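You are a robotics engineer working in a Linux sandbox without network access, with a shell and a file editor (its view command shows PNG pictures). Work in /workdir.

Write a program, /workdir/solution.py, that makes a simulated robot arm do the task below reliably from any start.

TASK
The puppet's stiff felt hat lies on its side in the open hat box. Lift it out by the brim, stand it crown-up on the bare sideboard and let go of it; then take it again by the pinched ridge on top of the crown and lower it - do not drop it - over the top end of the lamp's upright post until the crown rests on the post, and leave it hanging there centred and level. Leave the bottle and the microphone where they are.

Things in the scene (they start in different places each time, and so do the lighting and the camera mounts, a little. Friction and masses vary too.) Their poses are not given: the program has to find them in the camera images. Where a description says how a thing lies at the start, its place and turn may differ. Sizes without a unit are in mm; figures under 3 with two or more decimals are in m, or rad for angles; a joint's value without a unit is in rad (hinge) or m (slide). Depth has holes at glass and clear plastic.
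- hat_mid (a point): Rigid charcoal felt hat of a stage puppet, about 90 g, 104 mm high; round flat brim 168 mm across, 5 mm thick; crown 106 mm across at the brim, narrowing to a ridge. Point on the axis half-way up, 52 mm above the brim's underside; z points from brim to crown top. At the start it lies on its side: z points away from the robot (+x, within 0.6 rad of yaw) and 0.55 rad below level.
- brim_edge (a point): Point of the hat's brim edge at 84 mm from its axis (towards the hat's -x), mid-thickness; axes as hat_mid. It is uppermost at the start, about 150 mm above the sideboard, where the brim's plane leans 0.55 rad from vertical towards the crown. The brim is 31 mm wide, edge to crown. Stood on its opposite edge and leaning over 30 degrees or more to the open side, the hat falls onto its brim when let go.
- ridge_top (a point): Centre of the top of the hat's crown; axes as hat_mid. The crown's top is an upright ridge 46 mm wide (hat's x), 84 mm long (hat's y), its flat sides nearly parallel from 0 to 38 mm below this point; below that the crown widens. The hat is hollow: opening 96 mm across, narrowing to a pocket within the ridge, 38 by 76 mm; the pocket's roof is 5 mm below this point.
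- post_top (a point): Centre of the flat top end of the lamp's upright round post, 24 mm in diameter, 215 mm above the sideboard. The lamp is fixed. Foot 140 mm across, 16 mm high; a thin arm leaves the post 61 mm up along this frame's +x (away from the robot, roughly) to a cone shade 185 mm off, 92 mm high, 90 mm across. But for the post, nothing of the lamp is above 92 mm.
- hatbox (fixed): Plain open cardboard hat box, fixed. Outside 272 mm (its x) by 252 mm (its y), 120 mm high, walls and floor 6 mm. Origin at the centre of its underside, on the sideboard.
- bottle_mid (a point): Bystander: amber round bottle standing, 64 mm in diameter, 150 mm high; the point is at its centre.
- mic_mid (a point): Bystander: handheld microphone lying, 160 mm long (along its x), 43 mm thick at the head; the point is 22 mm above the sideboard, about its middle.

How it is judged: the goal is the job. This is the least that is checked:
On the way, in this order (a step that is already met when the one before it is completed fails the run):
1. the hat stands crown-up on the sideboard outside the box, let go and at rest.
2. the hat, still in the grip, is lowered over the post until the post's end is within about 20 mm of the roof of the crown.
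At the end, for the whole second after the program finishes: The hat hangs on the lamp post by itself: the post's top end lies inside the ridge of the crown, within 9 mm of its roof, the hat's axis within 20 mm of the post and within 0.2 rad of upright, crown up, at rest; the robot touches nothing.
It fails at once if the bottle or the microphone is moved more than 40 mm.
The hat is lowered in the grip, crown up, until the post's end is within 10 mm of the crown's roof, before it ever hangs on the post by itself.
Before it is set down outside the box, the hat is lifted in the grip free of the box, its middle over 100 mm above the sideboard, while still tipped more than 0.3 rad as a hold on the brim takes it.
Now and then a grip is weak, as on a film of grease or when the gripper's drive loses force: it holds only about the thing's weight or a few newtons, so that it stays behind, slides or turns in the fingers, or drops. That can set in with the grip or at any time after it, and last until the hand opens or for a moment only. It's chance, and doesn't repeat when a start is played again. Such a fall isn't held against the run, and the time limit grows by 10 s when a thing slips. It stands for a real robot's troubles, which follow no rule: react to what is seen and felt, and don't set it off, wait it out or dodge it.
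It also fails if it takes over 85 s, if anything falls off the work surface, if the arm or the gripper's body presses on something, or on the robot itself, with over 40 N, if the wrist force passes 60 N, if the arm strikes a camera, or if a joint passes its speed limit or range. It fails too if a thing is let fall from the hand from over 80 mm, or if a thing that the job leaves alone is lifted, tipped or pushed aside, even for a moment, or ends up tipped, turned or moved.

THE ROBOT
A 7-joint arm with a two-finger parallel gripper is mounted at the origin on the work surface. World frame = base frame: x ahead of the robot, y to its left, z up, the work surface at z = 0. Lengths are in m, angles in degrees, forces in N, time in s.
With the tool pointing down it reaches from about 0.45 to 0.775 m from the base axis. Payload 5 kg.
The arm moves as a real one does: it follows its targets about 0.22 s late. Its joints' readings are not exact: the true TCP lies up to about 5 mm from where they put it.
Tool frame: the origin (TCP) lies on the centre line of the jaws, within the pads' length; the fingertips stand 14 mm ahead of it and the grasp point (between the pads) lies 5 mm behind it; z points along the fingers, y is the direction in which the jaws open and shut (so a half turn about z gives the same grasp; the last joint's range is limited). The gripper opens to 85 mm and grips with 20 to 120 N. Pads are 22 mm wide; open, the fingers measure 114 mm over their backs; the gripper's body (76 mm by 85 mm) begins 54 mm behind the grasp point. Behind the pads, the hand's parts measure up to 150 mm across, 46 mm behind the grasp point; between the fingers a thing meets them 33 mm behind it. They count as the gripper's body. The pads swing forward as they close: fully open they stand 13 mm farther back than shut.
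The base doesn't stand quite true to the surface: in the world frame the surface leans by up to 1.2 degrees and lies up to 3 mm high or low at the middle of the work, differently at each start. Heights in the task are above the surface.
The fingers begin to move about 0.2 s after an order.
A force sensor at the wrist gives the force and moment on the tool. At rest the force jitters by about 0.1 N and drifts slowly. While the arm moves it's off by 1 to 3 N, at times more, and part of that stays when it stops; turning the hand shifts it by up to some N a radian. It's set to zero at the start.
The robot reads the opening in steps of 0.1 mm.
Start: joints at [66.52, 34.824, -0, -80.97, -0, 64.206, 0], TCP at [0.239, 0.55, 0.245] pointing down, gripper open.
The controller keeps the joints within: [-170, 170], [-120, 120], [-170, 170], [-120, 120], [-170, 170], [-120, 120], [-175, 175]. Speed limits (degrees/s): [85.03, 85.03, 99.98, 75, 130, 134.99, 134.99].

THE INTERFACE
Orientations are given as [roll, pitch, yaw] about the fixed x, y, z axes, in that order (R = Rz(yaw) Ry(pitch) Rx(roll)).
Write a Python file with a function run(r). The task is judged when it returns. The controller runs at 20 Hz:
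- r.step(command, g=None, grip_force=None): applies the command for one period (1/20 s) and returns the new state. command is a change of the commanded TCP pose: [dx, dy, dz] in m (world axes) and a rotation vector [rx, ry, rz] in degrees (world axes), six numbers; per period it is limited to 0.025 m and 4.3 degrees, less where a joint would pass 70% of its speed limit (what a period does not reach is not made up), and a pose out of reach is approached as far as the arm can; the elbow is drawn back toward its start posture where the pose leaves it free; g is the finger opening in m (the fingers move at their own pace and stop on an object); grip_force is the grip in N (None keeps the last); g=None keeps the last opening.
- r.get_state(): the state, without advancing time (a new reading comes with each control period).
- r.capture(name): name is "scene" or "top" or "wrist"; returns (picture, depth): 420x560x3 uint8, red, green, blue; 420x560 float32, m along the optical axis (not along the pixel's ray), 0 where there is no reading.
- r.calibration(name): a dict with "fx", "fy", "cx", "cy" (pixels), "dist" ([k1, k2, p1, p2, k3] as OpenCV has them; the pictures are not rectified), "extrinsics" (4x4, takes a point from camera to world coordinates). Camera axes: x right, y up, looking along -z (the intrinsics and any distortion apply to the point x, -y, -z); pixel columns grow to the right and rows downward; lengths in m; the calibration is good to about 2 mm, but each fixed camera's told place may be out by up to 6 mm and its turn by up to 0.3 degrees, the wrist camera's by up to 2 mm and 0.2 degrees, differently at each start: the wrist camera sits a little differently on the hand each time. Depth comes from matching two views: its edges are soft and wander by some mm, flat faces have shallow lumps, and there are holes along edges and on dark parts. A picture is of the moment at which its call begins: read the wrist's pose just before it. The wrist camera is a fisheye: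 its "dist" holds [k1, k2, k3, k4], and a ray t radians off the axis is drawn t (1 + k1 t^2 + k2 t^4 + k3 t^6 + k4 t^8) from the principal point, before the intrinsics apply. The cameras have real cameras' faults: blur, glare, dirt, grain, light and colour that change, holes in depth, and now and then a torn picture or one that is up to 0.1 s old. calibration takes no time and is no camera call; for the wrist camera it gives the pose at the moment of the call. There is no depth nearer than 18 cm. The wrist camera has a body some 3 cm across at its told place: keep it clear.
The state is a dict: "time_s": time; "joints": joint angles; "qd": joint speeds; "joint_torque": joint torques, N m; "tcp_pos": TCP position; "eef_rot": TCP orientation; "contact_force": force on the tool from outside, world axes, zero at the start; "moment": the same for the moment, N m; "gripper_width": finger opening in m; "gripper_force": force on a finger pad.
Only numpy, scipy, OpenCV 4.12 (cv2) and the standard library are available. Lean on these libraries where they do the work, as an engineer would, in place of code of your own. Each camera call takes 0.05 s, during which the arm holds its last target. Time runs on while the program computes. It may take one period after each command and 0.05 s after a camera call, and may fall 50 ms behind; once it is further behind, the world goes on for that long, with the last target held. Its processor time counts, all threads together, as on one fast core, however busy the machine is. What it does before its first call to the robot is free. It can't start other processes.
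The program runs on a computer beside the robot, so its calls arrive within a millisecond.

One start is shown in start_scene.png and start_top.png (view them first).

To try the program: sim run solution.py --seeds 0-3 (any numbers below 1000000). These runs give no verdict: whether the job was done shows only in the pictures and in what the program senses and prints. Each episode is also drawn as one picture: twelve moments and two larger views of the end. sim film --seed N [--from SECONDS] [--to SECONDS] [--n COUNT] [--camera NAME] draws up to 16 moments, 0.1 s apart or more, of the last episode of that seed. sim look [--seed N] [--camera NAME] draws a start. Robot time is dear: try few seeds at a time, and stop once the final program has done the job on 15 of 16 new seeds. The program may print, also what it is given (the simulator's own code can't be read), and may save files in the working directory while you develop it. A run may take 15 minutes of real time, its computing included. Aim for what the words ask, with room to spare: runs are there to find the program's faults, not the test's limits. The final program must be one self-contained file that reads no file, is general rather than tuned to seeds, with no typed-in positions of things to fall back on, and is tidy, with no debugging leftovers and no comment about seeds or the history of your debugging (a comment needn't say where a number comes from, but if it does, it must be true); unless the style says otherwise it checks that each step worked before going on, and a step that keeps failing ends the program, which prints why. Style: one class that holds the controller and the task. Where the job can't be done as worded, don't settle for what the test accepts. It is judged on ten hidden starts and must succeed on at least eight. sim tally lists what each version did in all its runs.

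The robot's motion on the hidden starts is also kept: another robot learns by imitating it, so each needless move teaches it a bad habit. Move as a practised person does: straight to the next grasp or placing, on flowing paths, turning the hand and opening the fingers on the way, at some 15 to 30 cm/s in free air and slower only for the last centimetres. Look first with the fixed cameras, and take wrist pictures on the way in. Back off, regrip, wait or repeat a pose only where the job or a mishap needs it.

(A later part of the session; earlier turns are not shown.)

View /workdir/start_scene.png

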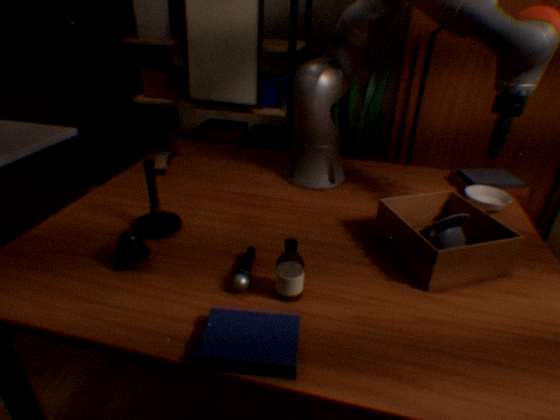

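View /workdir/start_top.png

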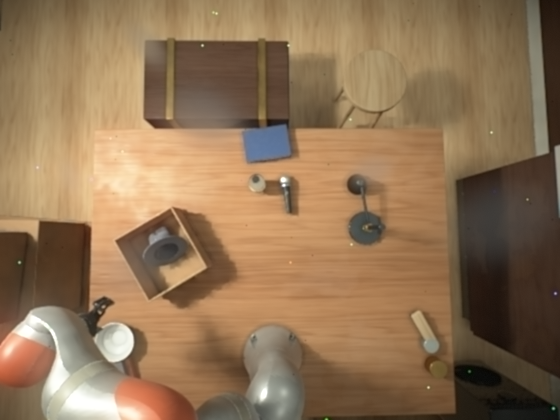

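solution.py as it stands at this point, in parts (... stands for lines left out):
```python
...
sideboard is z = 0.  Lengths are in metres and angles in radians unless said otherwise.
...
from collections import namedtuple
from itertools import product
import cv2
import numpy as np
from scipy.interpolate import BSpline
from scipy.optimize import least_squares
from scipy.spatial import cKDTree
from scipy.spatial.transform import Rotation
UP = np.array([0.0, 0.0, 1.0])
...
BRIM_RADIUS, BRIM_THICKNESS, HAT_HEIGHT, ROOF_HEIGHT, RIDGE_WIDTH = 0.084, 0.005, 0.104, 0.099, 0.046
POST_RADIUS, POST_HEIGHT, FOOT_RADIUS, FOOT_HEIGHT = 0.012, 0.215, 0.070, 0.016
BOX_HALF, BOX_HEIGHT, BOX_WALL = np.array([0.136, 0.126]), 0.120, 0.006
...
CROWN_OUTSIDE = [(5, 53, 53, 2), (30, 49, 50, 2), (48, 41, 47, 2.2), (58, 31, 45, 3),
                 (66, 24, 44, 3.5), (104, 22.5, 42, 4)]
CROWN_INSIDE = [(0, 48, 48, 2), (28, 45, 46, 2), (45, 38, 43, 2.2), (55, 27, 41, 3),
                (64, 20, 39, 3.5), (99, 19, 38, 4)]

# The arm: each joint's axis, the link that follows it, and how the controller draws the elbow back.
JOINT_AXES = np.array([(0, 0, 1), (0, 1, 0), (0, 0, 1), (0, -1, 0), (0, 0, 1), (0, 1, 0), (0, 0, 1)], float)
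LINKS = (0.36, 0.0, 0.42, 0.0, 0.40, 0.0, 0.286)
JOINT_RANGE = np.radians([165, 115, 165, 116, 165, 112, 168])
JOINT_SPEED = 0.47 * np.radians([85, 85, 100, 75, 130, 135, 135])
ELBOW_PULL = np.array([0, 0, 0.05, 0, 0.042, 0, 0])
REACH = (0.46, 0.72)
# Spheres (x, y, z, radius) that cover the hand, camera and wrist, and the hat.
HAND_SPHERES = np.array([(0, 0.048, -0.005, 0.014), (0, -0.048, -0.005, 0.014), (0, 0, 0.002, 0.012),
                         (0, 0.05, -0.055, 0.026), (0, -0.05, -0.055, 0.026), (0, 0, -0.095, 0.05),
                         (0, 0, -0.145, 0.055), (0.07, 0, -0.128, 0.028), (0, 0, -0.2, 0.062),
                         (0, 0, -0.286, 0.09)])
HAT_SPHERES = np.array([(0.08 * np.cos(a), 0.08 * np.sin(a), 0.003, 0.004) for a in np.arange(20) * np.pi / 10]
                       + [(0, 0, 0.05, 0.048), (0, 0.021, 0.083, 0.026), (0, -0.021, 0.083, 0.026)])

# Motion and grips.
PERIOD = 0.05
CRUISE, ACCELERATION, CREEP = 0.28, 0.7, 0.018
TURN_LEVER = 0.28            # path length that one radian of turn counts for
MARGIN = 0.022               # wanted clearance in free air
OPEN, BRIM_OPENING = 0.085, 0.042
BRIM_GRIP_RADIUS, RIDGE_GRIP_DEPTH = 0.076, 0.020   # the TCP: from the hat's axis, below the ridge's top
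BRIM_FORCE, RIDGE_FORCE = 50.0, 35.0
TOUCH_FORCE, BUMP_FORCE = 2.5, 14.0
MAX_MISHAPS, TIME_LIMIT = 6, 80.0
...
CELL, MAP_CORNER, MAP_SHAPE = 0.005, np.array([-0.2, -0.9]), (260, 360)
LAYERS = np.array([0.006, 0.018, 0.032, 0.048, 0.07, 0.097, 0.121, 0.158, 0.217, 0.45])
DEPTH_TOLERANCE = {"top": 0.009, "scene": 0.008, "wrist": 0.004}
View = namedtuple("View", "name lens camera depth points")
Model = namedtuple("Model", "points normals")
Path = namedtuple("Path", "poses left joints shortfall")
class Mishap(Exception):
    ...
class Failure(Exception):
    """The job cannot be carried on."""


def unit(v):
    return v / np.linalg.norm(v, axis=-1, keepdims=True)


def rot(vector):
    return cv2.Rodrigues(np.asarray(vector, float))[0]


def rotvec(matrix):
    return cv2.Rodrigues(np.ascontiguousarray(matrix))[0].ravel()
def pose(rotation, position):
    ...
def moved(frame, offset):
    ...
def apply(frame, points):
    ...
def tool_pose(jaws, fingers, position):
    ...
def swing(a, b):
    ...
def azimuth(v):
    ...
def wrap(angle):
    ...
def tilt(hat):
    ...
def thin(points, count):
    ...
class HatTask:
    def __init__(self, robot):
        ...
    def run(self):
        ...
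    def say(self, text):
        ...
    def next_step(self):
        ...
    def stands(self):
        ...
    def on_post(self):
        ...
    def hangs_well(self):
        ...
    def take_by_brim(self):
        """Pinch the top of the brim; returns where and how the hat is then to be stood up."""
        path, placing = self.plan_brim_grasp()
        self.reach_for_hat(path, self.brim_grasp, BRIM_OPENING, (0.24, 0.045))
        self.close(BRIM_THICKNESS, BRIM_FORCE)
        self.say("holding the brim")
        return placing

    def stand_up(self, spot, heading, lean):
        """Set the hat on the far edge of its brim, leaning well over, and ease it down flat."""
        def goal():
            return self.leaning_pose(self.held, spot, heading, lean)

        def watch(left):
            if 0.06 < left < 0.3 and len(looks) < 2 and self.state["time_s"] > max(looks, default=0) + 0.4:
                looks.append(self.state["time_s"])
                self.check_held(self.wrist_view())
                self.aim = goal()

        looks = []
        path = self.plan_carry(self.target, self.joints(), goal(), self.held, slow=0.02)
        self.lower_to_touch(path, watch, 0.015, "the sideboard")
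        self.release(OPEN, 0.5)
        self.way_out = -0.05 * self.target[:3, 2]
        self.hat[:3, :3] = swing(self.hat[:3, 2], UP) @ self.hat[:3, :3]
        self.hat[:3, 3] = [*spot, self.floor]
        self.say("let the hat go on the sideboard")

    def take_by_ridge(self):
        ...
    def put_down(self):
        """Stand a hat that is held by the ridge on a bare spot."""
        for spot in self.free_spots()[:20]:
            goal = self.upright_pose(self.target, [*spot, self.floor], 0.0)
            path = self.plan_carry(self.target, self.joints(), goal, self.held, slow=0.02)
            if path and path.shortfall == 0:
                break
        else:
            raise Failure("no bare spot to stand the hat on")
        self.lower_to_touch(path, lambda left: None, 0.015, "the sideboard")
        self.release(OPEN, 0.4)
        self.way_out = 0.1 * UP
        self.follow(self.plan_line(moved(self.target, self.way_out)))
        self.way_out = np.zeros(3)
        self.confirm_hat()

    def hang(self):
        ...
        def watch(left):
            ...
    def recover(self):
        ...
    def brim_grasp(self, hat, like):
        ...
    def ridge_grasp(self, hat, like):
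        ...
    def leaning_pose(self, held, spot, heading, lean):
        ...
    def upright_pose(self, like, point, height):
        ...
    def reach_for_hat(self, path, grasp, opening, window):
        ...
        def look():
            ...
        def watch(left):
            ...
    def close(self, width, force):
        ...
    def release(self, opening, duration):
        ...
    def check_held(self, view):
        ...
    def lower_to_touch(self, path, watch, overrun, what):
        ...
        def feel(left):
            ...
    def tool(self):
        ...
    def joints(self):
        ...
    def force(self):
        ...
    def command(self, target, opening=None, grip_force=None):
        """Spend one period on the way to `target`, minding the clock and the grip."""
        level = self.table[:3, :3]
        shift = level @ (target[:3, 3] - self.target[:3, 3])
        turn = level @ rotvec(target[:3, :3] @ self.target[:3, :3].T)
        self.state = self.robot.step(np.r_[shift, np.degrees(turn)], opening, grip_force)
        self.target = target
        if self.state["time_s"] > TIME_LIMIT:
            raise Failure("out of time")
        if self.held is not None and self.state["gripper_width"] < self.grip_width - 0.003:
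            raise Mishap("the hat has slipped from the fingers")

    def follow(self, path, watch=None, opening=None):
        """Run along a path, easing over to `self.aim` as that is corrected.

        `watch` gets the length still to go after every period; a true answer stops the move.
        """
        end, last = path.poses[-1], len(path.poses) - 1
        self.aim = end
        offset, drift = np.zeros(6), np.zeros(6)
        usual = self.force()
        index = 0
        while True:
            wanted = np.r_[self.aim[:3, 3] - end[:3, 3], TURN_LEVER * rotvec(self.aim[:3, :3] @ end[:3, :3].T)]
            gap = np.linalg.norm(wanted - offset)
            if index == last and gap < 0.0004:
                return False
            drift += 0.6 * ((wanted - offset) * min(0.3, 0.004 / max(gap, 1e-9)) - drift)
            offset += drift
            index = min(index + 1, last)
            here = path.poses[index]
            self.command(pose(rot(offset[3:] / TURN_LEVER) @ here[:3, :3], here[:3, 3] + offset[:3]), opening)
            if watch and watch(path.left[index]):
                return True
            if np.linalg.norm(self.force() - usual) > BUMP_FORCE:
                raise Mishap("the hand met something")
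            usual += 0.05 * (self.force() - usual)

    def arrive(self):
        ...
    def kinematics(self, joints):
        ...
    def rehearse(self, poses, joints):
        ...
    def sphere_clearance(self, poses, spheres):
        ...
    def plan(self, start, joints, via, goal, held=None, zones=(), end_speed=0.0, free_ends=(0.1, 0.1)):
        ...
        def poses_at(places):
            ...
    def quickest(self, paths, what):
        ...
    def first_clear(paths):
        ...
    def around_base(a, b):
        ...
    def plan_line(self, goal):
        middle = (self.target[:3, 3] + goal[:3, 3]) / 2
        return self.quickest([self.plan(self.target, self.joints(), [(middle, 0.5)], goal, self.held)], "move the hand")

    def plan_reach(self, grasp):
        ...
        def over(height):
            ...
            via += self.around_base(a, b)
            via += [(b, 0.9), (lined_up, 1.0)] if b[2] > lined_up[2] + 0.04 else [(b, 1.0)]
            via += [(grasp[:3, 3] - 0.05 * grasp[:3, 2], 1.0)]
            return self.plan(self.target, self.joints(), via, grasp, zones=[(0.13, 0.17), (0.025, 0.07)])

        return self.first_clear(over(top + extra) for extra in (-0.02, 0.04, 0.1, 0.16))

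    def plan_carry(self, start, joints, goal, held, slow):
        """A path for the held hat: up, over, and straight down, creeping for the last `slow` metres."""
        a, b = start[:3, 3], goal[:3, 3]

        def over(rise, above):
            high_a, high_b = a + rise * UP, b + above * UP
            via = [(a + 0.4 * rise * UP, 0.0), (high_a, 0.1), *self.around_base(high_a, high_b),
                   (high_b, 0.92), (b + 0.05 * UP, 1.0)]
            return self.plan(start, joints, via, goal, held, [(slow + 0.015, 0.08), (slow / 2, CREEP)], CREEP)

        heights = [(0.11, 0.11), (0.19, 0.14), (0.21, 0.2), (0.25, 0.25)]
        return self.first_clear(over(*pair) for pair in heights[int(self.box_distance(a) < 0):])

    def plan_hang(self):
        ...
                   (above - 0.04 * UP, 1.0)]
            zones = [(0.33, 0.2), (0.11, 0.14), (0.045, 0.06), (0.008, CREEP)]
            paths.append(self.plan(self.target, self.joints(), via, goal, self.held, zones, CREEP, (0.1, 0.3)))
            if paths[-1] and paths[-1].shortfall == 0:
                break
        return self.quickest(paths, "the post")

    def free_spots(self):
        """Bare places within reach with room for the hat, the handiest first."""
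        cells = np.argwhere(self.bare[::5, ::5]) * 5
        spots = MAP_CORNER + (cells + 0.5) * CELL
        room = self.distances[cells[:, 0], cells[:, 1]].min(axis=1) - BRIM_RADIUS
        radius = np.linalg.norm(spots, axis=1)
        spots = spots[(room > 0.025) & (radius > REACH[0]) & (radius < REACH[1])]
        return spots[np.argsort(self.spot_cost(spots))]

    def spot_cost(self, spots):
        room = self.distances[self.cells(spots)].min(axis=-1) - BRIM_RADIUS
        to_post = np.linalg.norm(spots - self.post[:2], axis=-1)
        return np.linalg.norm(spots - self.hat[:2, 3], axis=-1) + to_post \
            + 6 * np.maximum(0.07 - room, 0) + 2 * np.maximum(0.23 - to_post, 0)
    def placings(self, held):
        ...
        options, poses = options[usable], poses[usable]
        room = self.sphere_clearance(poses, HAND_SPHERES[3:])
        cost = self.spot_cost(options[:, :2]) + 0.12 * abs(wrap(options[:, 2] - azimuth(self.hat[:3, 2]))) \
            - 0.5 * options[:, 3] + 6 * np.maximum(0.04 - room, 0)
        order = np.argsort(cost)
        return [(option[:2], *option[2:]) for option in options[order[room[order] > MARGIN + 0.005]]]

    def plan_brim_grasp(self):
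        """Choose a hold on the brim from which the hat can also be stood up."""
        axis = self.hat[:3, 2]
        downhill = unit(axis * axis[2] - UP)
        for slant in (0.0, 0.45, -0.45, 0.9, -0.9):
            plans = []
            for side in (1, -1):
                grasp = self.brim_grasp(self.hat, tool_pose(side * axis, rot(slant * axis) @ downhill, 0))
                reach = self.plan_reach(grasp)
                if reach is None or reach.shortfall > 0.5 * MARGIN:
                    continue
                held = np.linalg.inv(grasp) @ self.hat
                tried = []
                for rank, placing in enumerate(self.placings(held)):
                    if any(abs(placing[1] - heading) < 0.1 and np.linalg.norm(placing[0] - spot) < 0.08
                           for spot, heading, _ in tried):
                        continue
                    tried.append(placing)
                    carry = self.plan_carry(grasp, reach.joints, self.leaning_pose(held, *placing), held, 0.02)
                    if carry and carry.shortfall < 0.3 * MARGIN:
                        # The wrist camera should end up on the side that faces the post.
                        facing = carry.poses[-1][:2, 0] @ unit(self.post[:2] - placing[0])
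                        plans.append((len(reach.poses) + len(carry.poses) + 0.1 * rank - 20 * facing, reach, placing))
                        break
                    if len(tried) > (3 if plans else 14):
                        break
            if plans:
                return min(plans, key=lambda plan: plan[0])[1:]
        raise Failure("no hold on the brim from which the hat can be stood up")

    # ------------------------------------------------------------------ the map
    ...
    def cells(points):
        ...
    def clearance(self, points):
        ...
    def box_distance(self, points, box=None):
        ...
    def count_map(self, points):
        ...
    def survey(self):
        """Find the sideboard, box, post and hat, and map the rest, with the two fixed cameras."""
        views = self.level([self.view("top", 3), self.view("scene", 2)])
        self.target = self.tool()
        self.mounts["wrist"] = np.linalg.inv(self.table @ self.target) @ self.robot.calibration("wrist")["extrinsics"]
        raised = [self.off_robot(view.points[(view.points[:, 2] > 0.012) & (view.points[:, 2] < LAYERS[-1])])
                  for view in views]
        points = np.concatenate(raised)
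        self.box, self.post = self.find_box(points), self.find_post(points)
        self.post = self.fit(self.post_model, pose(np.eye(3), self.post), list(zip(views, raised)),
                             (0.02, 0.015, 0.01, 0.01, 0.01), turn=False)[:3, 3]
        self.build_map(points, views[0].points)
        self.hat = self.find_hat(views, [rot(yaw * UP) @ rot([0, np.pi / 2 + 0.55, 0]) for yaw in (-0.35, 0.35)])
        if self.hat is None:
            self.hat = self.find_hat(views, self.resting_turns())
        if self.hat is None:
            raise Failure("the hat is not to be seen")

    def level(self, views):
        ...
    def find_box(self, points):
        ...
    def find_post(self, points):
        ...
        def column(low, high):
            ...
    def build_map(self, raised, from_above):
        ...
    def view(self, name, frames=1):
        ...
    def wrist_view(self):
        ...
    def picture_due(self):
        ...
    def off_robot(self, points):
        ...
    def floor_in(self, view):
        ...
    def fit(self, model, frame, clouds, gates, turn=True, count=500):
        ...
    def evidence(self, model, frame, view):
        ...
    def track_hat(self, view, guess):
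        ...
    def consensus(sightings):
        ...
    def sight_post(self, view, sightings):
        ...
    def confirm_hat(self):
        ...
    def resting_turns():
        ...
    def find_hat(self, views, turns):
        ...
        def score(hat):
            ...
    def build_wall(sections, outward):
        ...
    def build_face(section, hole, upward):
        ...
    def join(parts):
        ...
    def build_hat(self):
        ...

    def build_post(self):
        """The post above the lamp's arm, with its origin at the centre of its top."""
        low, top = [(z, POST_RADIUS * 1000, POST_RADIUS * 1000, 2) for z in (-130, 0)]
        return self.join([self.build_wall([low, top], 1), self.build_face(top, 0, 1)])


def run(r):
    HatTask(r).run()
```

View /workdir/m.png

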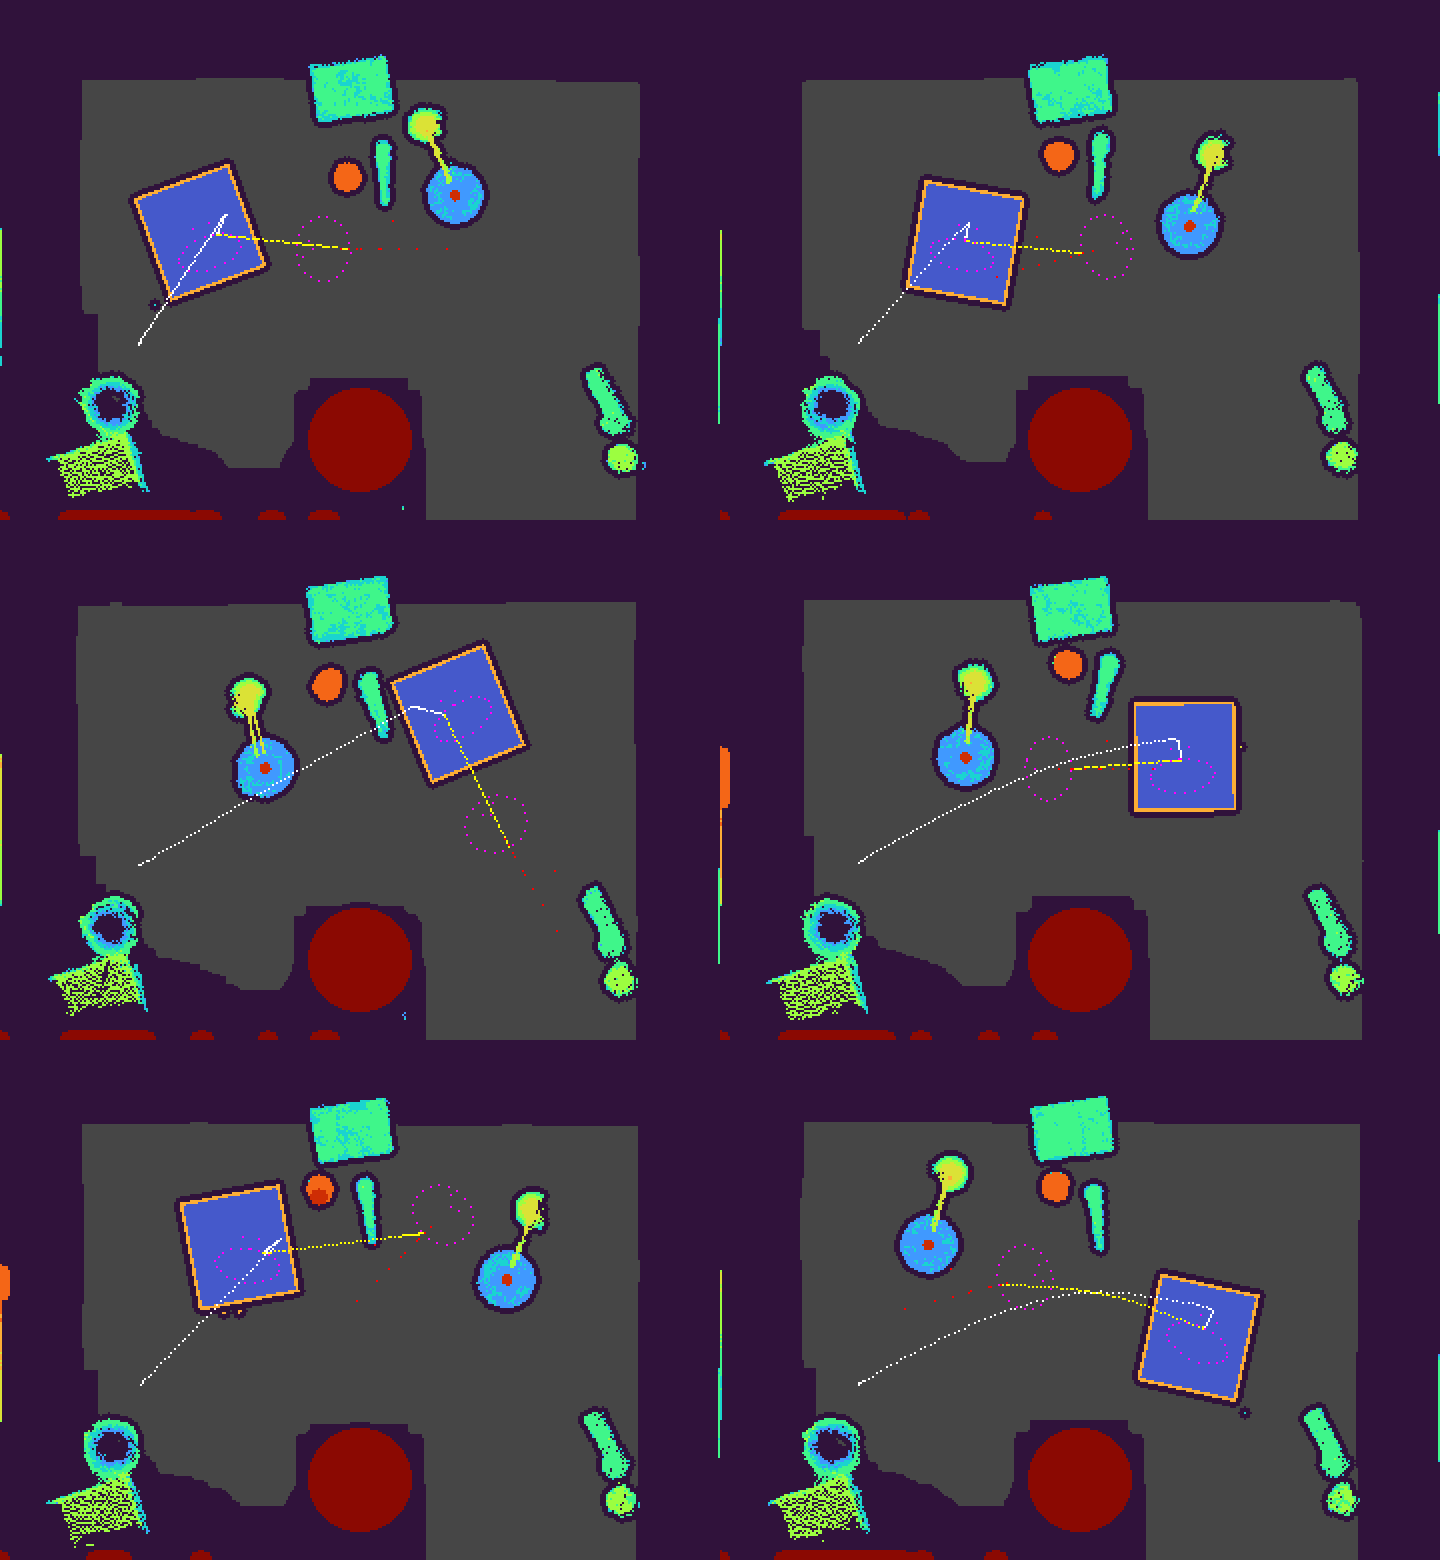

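```bash
cd /workdir; cat > ed.py <<'E'
import re
def rep(a,b):
    s=open('solution.py').read(); assert s.count(a)==1,(s.count(a),a); open('solution.py','w').write(s.replace(a,b))
def meth(name,new):
    s=open('solution.py').read()
    m=re.search(r'(    @staticmethod\n)?    def '+name+r'\(.*?\n(?=\n    (def |@|# ---)|\n\ndef )',s,re.S); assert m,name
    open('solution.py','w').write(s[:m.start()]+new.lstrip('\n')+s[m.end():])
E
cat > e1.py <<'E'
from ed import *
rep("JOINT_SPEED = 0.47","JOINT_SPEED = 0.53")
rep("TURN_LEVER = 0.28 ","TURN_LEVER = 0.23 ")
rep("REACH = (0.46, 0.72)","REACH = (0.455, 0.72)")
rep("[165, 115, 165, 116, 165, 112, 168]","[165, 115, 165, 117, 165, 112, 168]")
rep("""turn=False)[:3, 3]
""","""turn=False)[:3, 3]
        self.post[2] = POST_HEIGHT
""")
rep("""        self.state = self.robot.step(np.r_[shift, np.degrees(turn)], opening, grip_force)
        self.target = target
""","""        self.state = self.robot.step(np.r_[level @ shift, np.degrees(level @ turn)], opening, grip_force)
        self.target = pose(rot(turn) @ self.target[:3, :3], self.target[:3, 3] + shift)
""")
rep("""        shift = level @ (target[:3, 3] - self.target[:3, 3])
        turn = level @ rotvec(target[:3, :3] @ self.target[:3, :3].T)
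""","""        shift = capped(target[:3, 3] - self.target[:3, 3], 0.02)
        turn = capped(rotvec(target[:3, :3] @ self.target[:3, :3].T), np.radians(4.1))
""")
rep("""def rot(vector):""","""def capped(v, most):
    return v * most / max(np.linalg.norm(v), most)


def rot(vector):""")
rep("""            gap = np.linalg.norm(wanted - offset)
            if index == last and gap < 0.0004:
                return False
            drift += 0.6 * ((wanted - offset) * min(0.3, 0.004 / max(gap, 1e-9)) - drift)
""","""            if index == last and np.linalg.norm(wanted - offset) < 0.0004:
                return False
            drift += 0.6 * (capped(0.25 * (wanted - offset), 0.003) - drift)
""")
meth('free_spots','''
    def free_spots(self):
        """Bare places within reach with room for the hat, the handiest first."""
        spots = np.array([(radius * np.cos(angle), radius * np.sin(angle)) for radius, angle
                          in product(np.arange(*REACH, 0.025), np.radians(np.arange(-70, 71, 2.5)))])
        room = self.distances[self.cells(spots)].min(axis=1) - BRIM_RADIUS
        spots = spots[self.bare[self.cells(spots)] & (room > 0.028)]
        return spots[np.argsort(self.spot_cost(spots))]
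''')
meth('placings','''
    def placings(self, grasp, held):
        """Ways (spot, heading, lean) to stand up a hat held by the brim, the best for each heading, best first."""
        spots = self.free_spots()[:70]
        leans = np.radians([58, 52, 46, 40])
        found = []
        for heading in np.radians(np.arange(-180, 180, 15)):
            tools = np.repeat([self.leaning_pose(held, (0, 0), heading, lean) for lean in leans], len(spots), axis=0)
            options = np.column_stack([np.tile(spots, (len(leans), 1)), np.repeat(leans, len(spots))])
            tools[:, :2, 3] += options[:, :2]
            # Keep the elbow and the wrist well bent, judged with the elbow straight above the arm.
            wrist = tools[:, :3, 3] - LINKS[6] * tools[:, :3, 2] - LINKS[0] * UP
            stretch, outward = np.linalg.norm(wrist, axis=1), unit(wrist * [1, 1, 0])
            slope = np.arcsin(wrist[:, 2] / stretch) - np.arccos(np.minimum(stretch / (LINKS[2] + LINKS[4]), 1))
            bend = np.cos(slope) * np.einsum("ij,ij->i", outward, tools[:, :3, 2]) + np.sin(slope) * tools[:, 2, 2]
            usable = (stretch > 0.445) & (stretch < 0.77) & (bend < np.cos(0.65)) & (bend > np.cos(1.8))
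            if not usable.any():
                continue
            tools, options = tools[usable], options[usable]
            room = self.sphere_clearance(tools, HAND_SPHERES[3:])
            cost = self.spot_cost(options[:, :2]) + 0.5 * np.linalg.norm(tools[:, :3, 3] - grasp[:3, 3], axis=1) \\
                + 0.08 * abs(wrap(heading - azimuth(self.hat[:3, 2]))) - 0.45 * options[:, 2] \\
                + 6 * np.maximum(0.035 - room, 0)
            best = np.argmin(np.where(room > MARGIN, cost, np.inf))
            if room[best] > MARGIN:
                found.append((cost[best], (options[best, :2], heading, options[best, 2])))
        return sorted(found, key=lambda entry: entry[0])
''')
meth('plan_brim_grasp','''
    def plan_brim_grasp(self):
        """Choose a hold on the brim from which the hat can also be stood up."""
        axis = self.hat[:3, 2]
        downhill = unit(axis * axis[2] - UP)
        for slant in (0.0, 0.45, -0.45, 0.9, -0.9):
            plans = []
            for side in (1, -1):
                grasp = self.brim_grasp(self.hat, tool_pose(side * axis, rot(slant * axis) @ downhill, 0))
                reach = self.plan_reach(grasp)
                if reach is None or reach.shortfall > 0.5 * MARGIN:
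                    continue
                held = np.linalg.inv(grasp) @ self.hat
                for rank, (cost, placing) in enumerate(self.placings(grasp, held)):
                    if plans and rank > 2:
                        break
                    carry = self.plan_carry(grasp, reach.joints, self.leaning_pose(held, *placing), held)
                    if carry and carry.shortfall < 0.3 * MARGIN:
                        # The wrist camera had best end up on the side that faces the post.
                        facing = carry.poses[-1][:2, 0] @ unit(self.post[:2] - placing[0])
                        seconds = PERIOD * (len(reach.poses) + len(carry.poses))
                        plans.append((seconds + cost / CRUISE - 0.7 * facing, reach, placing))
            if plans:
                return min(plans, key=lambda plan: plan[0])[1:]
        raise Failure("no hold on the brim from which the hat can be stood up")
''')
rep("def plan_carry(self, start, joints, goal, held, slow):","def plan_carry(self, start, joints, goal, held):")
rep("creeping for the last `slow` metres.","creeping at the last.")
rep("[(slow + 0.015, 0.08), (slow / 2, CREEP)]","[(0.035, 0.08), (0.008, CREEP)]")
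rep("goal(), self.held, slow=0.02)","goal(), self.held)")
rep("goal, self.held, slow=0.02)","goal, self.held)")
E
python3 e1.py; sed -i 's/,held,.02)/,held)/' off.py; export OMP_NUM_THREADS=1 OPENBLAS_NUM_THREADS=1; python3 off.py
cat > mkdev.py <<'E'
import sys
src=open('solution.py').read()
extra=open(sys.argv[1]).read() if len(sys.argv)>1 else ''
open('dev.py','w').write(src+'''

import pickle,time,traceback
class Rec:
    def __init__(s,r): s.r=r; s.steps=[]; s.pics=[]; s.task=None; s.s0=None
    def get_state(s):
        s.s0=s.r.get_state(); return s.s0
    def calibration(s,n):
        s.c=s.r.calibration(n); return s.c
    def capture(s,n):
        t=s.task; out=s.r.capture(n)
        s.pics.append(dict(name=n,cal=s.c,state=t.state,rgb=out[0],depth=out[1],hat=None if t.hat is None else t.hat.copy(),held=t.held,post=t.post,floor=t.floor)); return out
    def step(s,c,g=None,f=None):
        g,f=inject(s,g,f)
        st=s.r.step(c,g,f); s.steps.append((np.array(c),g,st,s.task.target,s.task.held is not None)); return st
def inject(s,g,f): return g,f
'''+extra+'''
def run(r):
    R=Rec(r); T=HatTask(R); R.task=T
    try: T.run()
    except Exception: traceback.print_exc(); print(traceback.format_exc())
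    finally:
        name='data/r_%d_%d.pkl'%(round(T.post[0]*1000),round(T.post[1]*1000)); print(name)
        pickle.dump(dict(s0=R.s0,steps=R.steps,pics=R.pics,table=T.table,post=T.post,hat=T.hat),open(name,'wb'))
''')
E
```

View /workdir/m.png

```text
0.38 0.34 box [0.519 0.4   0.352] post [ 0.611 -0.239  0.215] hat [0.466 0.374 0.077] [ 0.803  0.305 -0.511] 
    [0.473 0.083] [90. 58.] 79 94 0.0 [ 21.  64.   3. -52.  25.  93.  94.] [-35.  56.  14. -99.  45.  65. -58.] 0.325
0.35 0.25 box [ 0.493  0.287 -0.177] post [ 0.534 -0.274  0.215] hat [0.459 0.296 0.078] [ 0.857 -0.202 -0.473] 
    [ 0.451 -0.059] [-90.  52.] 58 83 0.0 [ 19.  53.   5. -69.  13.  81. -59.] [  37.   50.  -17. -105.  -40.   57.   55.] 0.335
0.35 0.64 box [ 0.615 -0.244  0.387] post [0.48  0.236 0.215] hat [ 0.6   -0.259  0.08 ] [ 0.721  0.46  -0.518] 
    [0.455 0.02 ] [75. 52.] 99 77 0.0 [ 10.  58. -24. -72. -21.  63.  57.] [ -41.   48.   12. -111.   52.   55.  -60.] 0.33
0.34 0.28 box [ 0.509 -0.262  0.013] post [0.506 0.286 0.215] hat [ 0.458 -0.256  0.08 ] [ 0.848  0.077 -0.524] 
    [0.451 0.059] [120.  52.] 90 121 0.0 [ -17.   56.   -6.  -67.   -8.   85. -114.] [-14.  58.  -3. -84.  36.  83. 113.] 0.335
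0.33 0.33 box [0.581 0.301 0.186] post [ 0.501 -0.368  0.215] hat [0.533 0.281 0.08 ] [ 0.843 -0.12  -0.524] 
    [ 0.434 -0.137] [-90.  58.] 66 89 0.0 [  3.  59.  11. -64.  25.  80. -73.] [  33.   53.  -16. -109.  -50.   58.   62.] 0.326
0.34 0.26 box [ 0.356 -0.296 -0.216] post [0.587 0.379 0.215] hat [ 0.339 -0.293  0.081] [ 0.762 -0.367 -0.534] 
    [0.451 0.059] [-90.  58.] 94 97 0.0 [ -33.   51.   -6.  -77.   -1.   85. -102.] [ 41.  58.  -5. -90. -39.  77.  62.] 0.341
```

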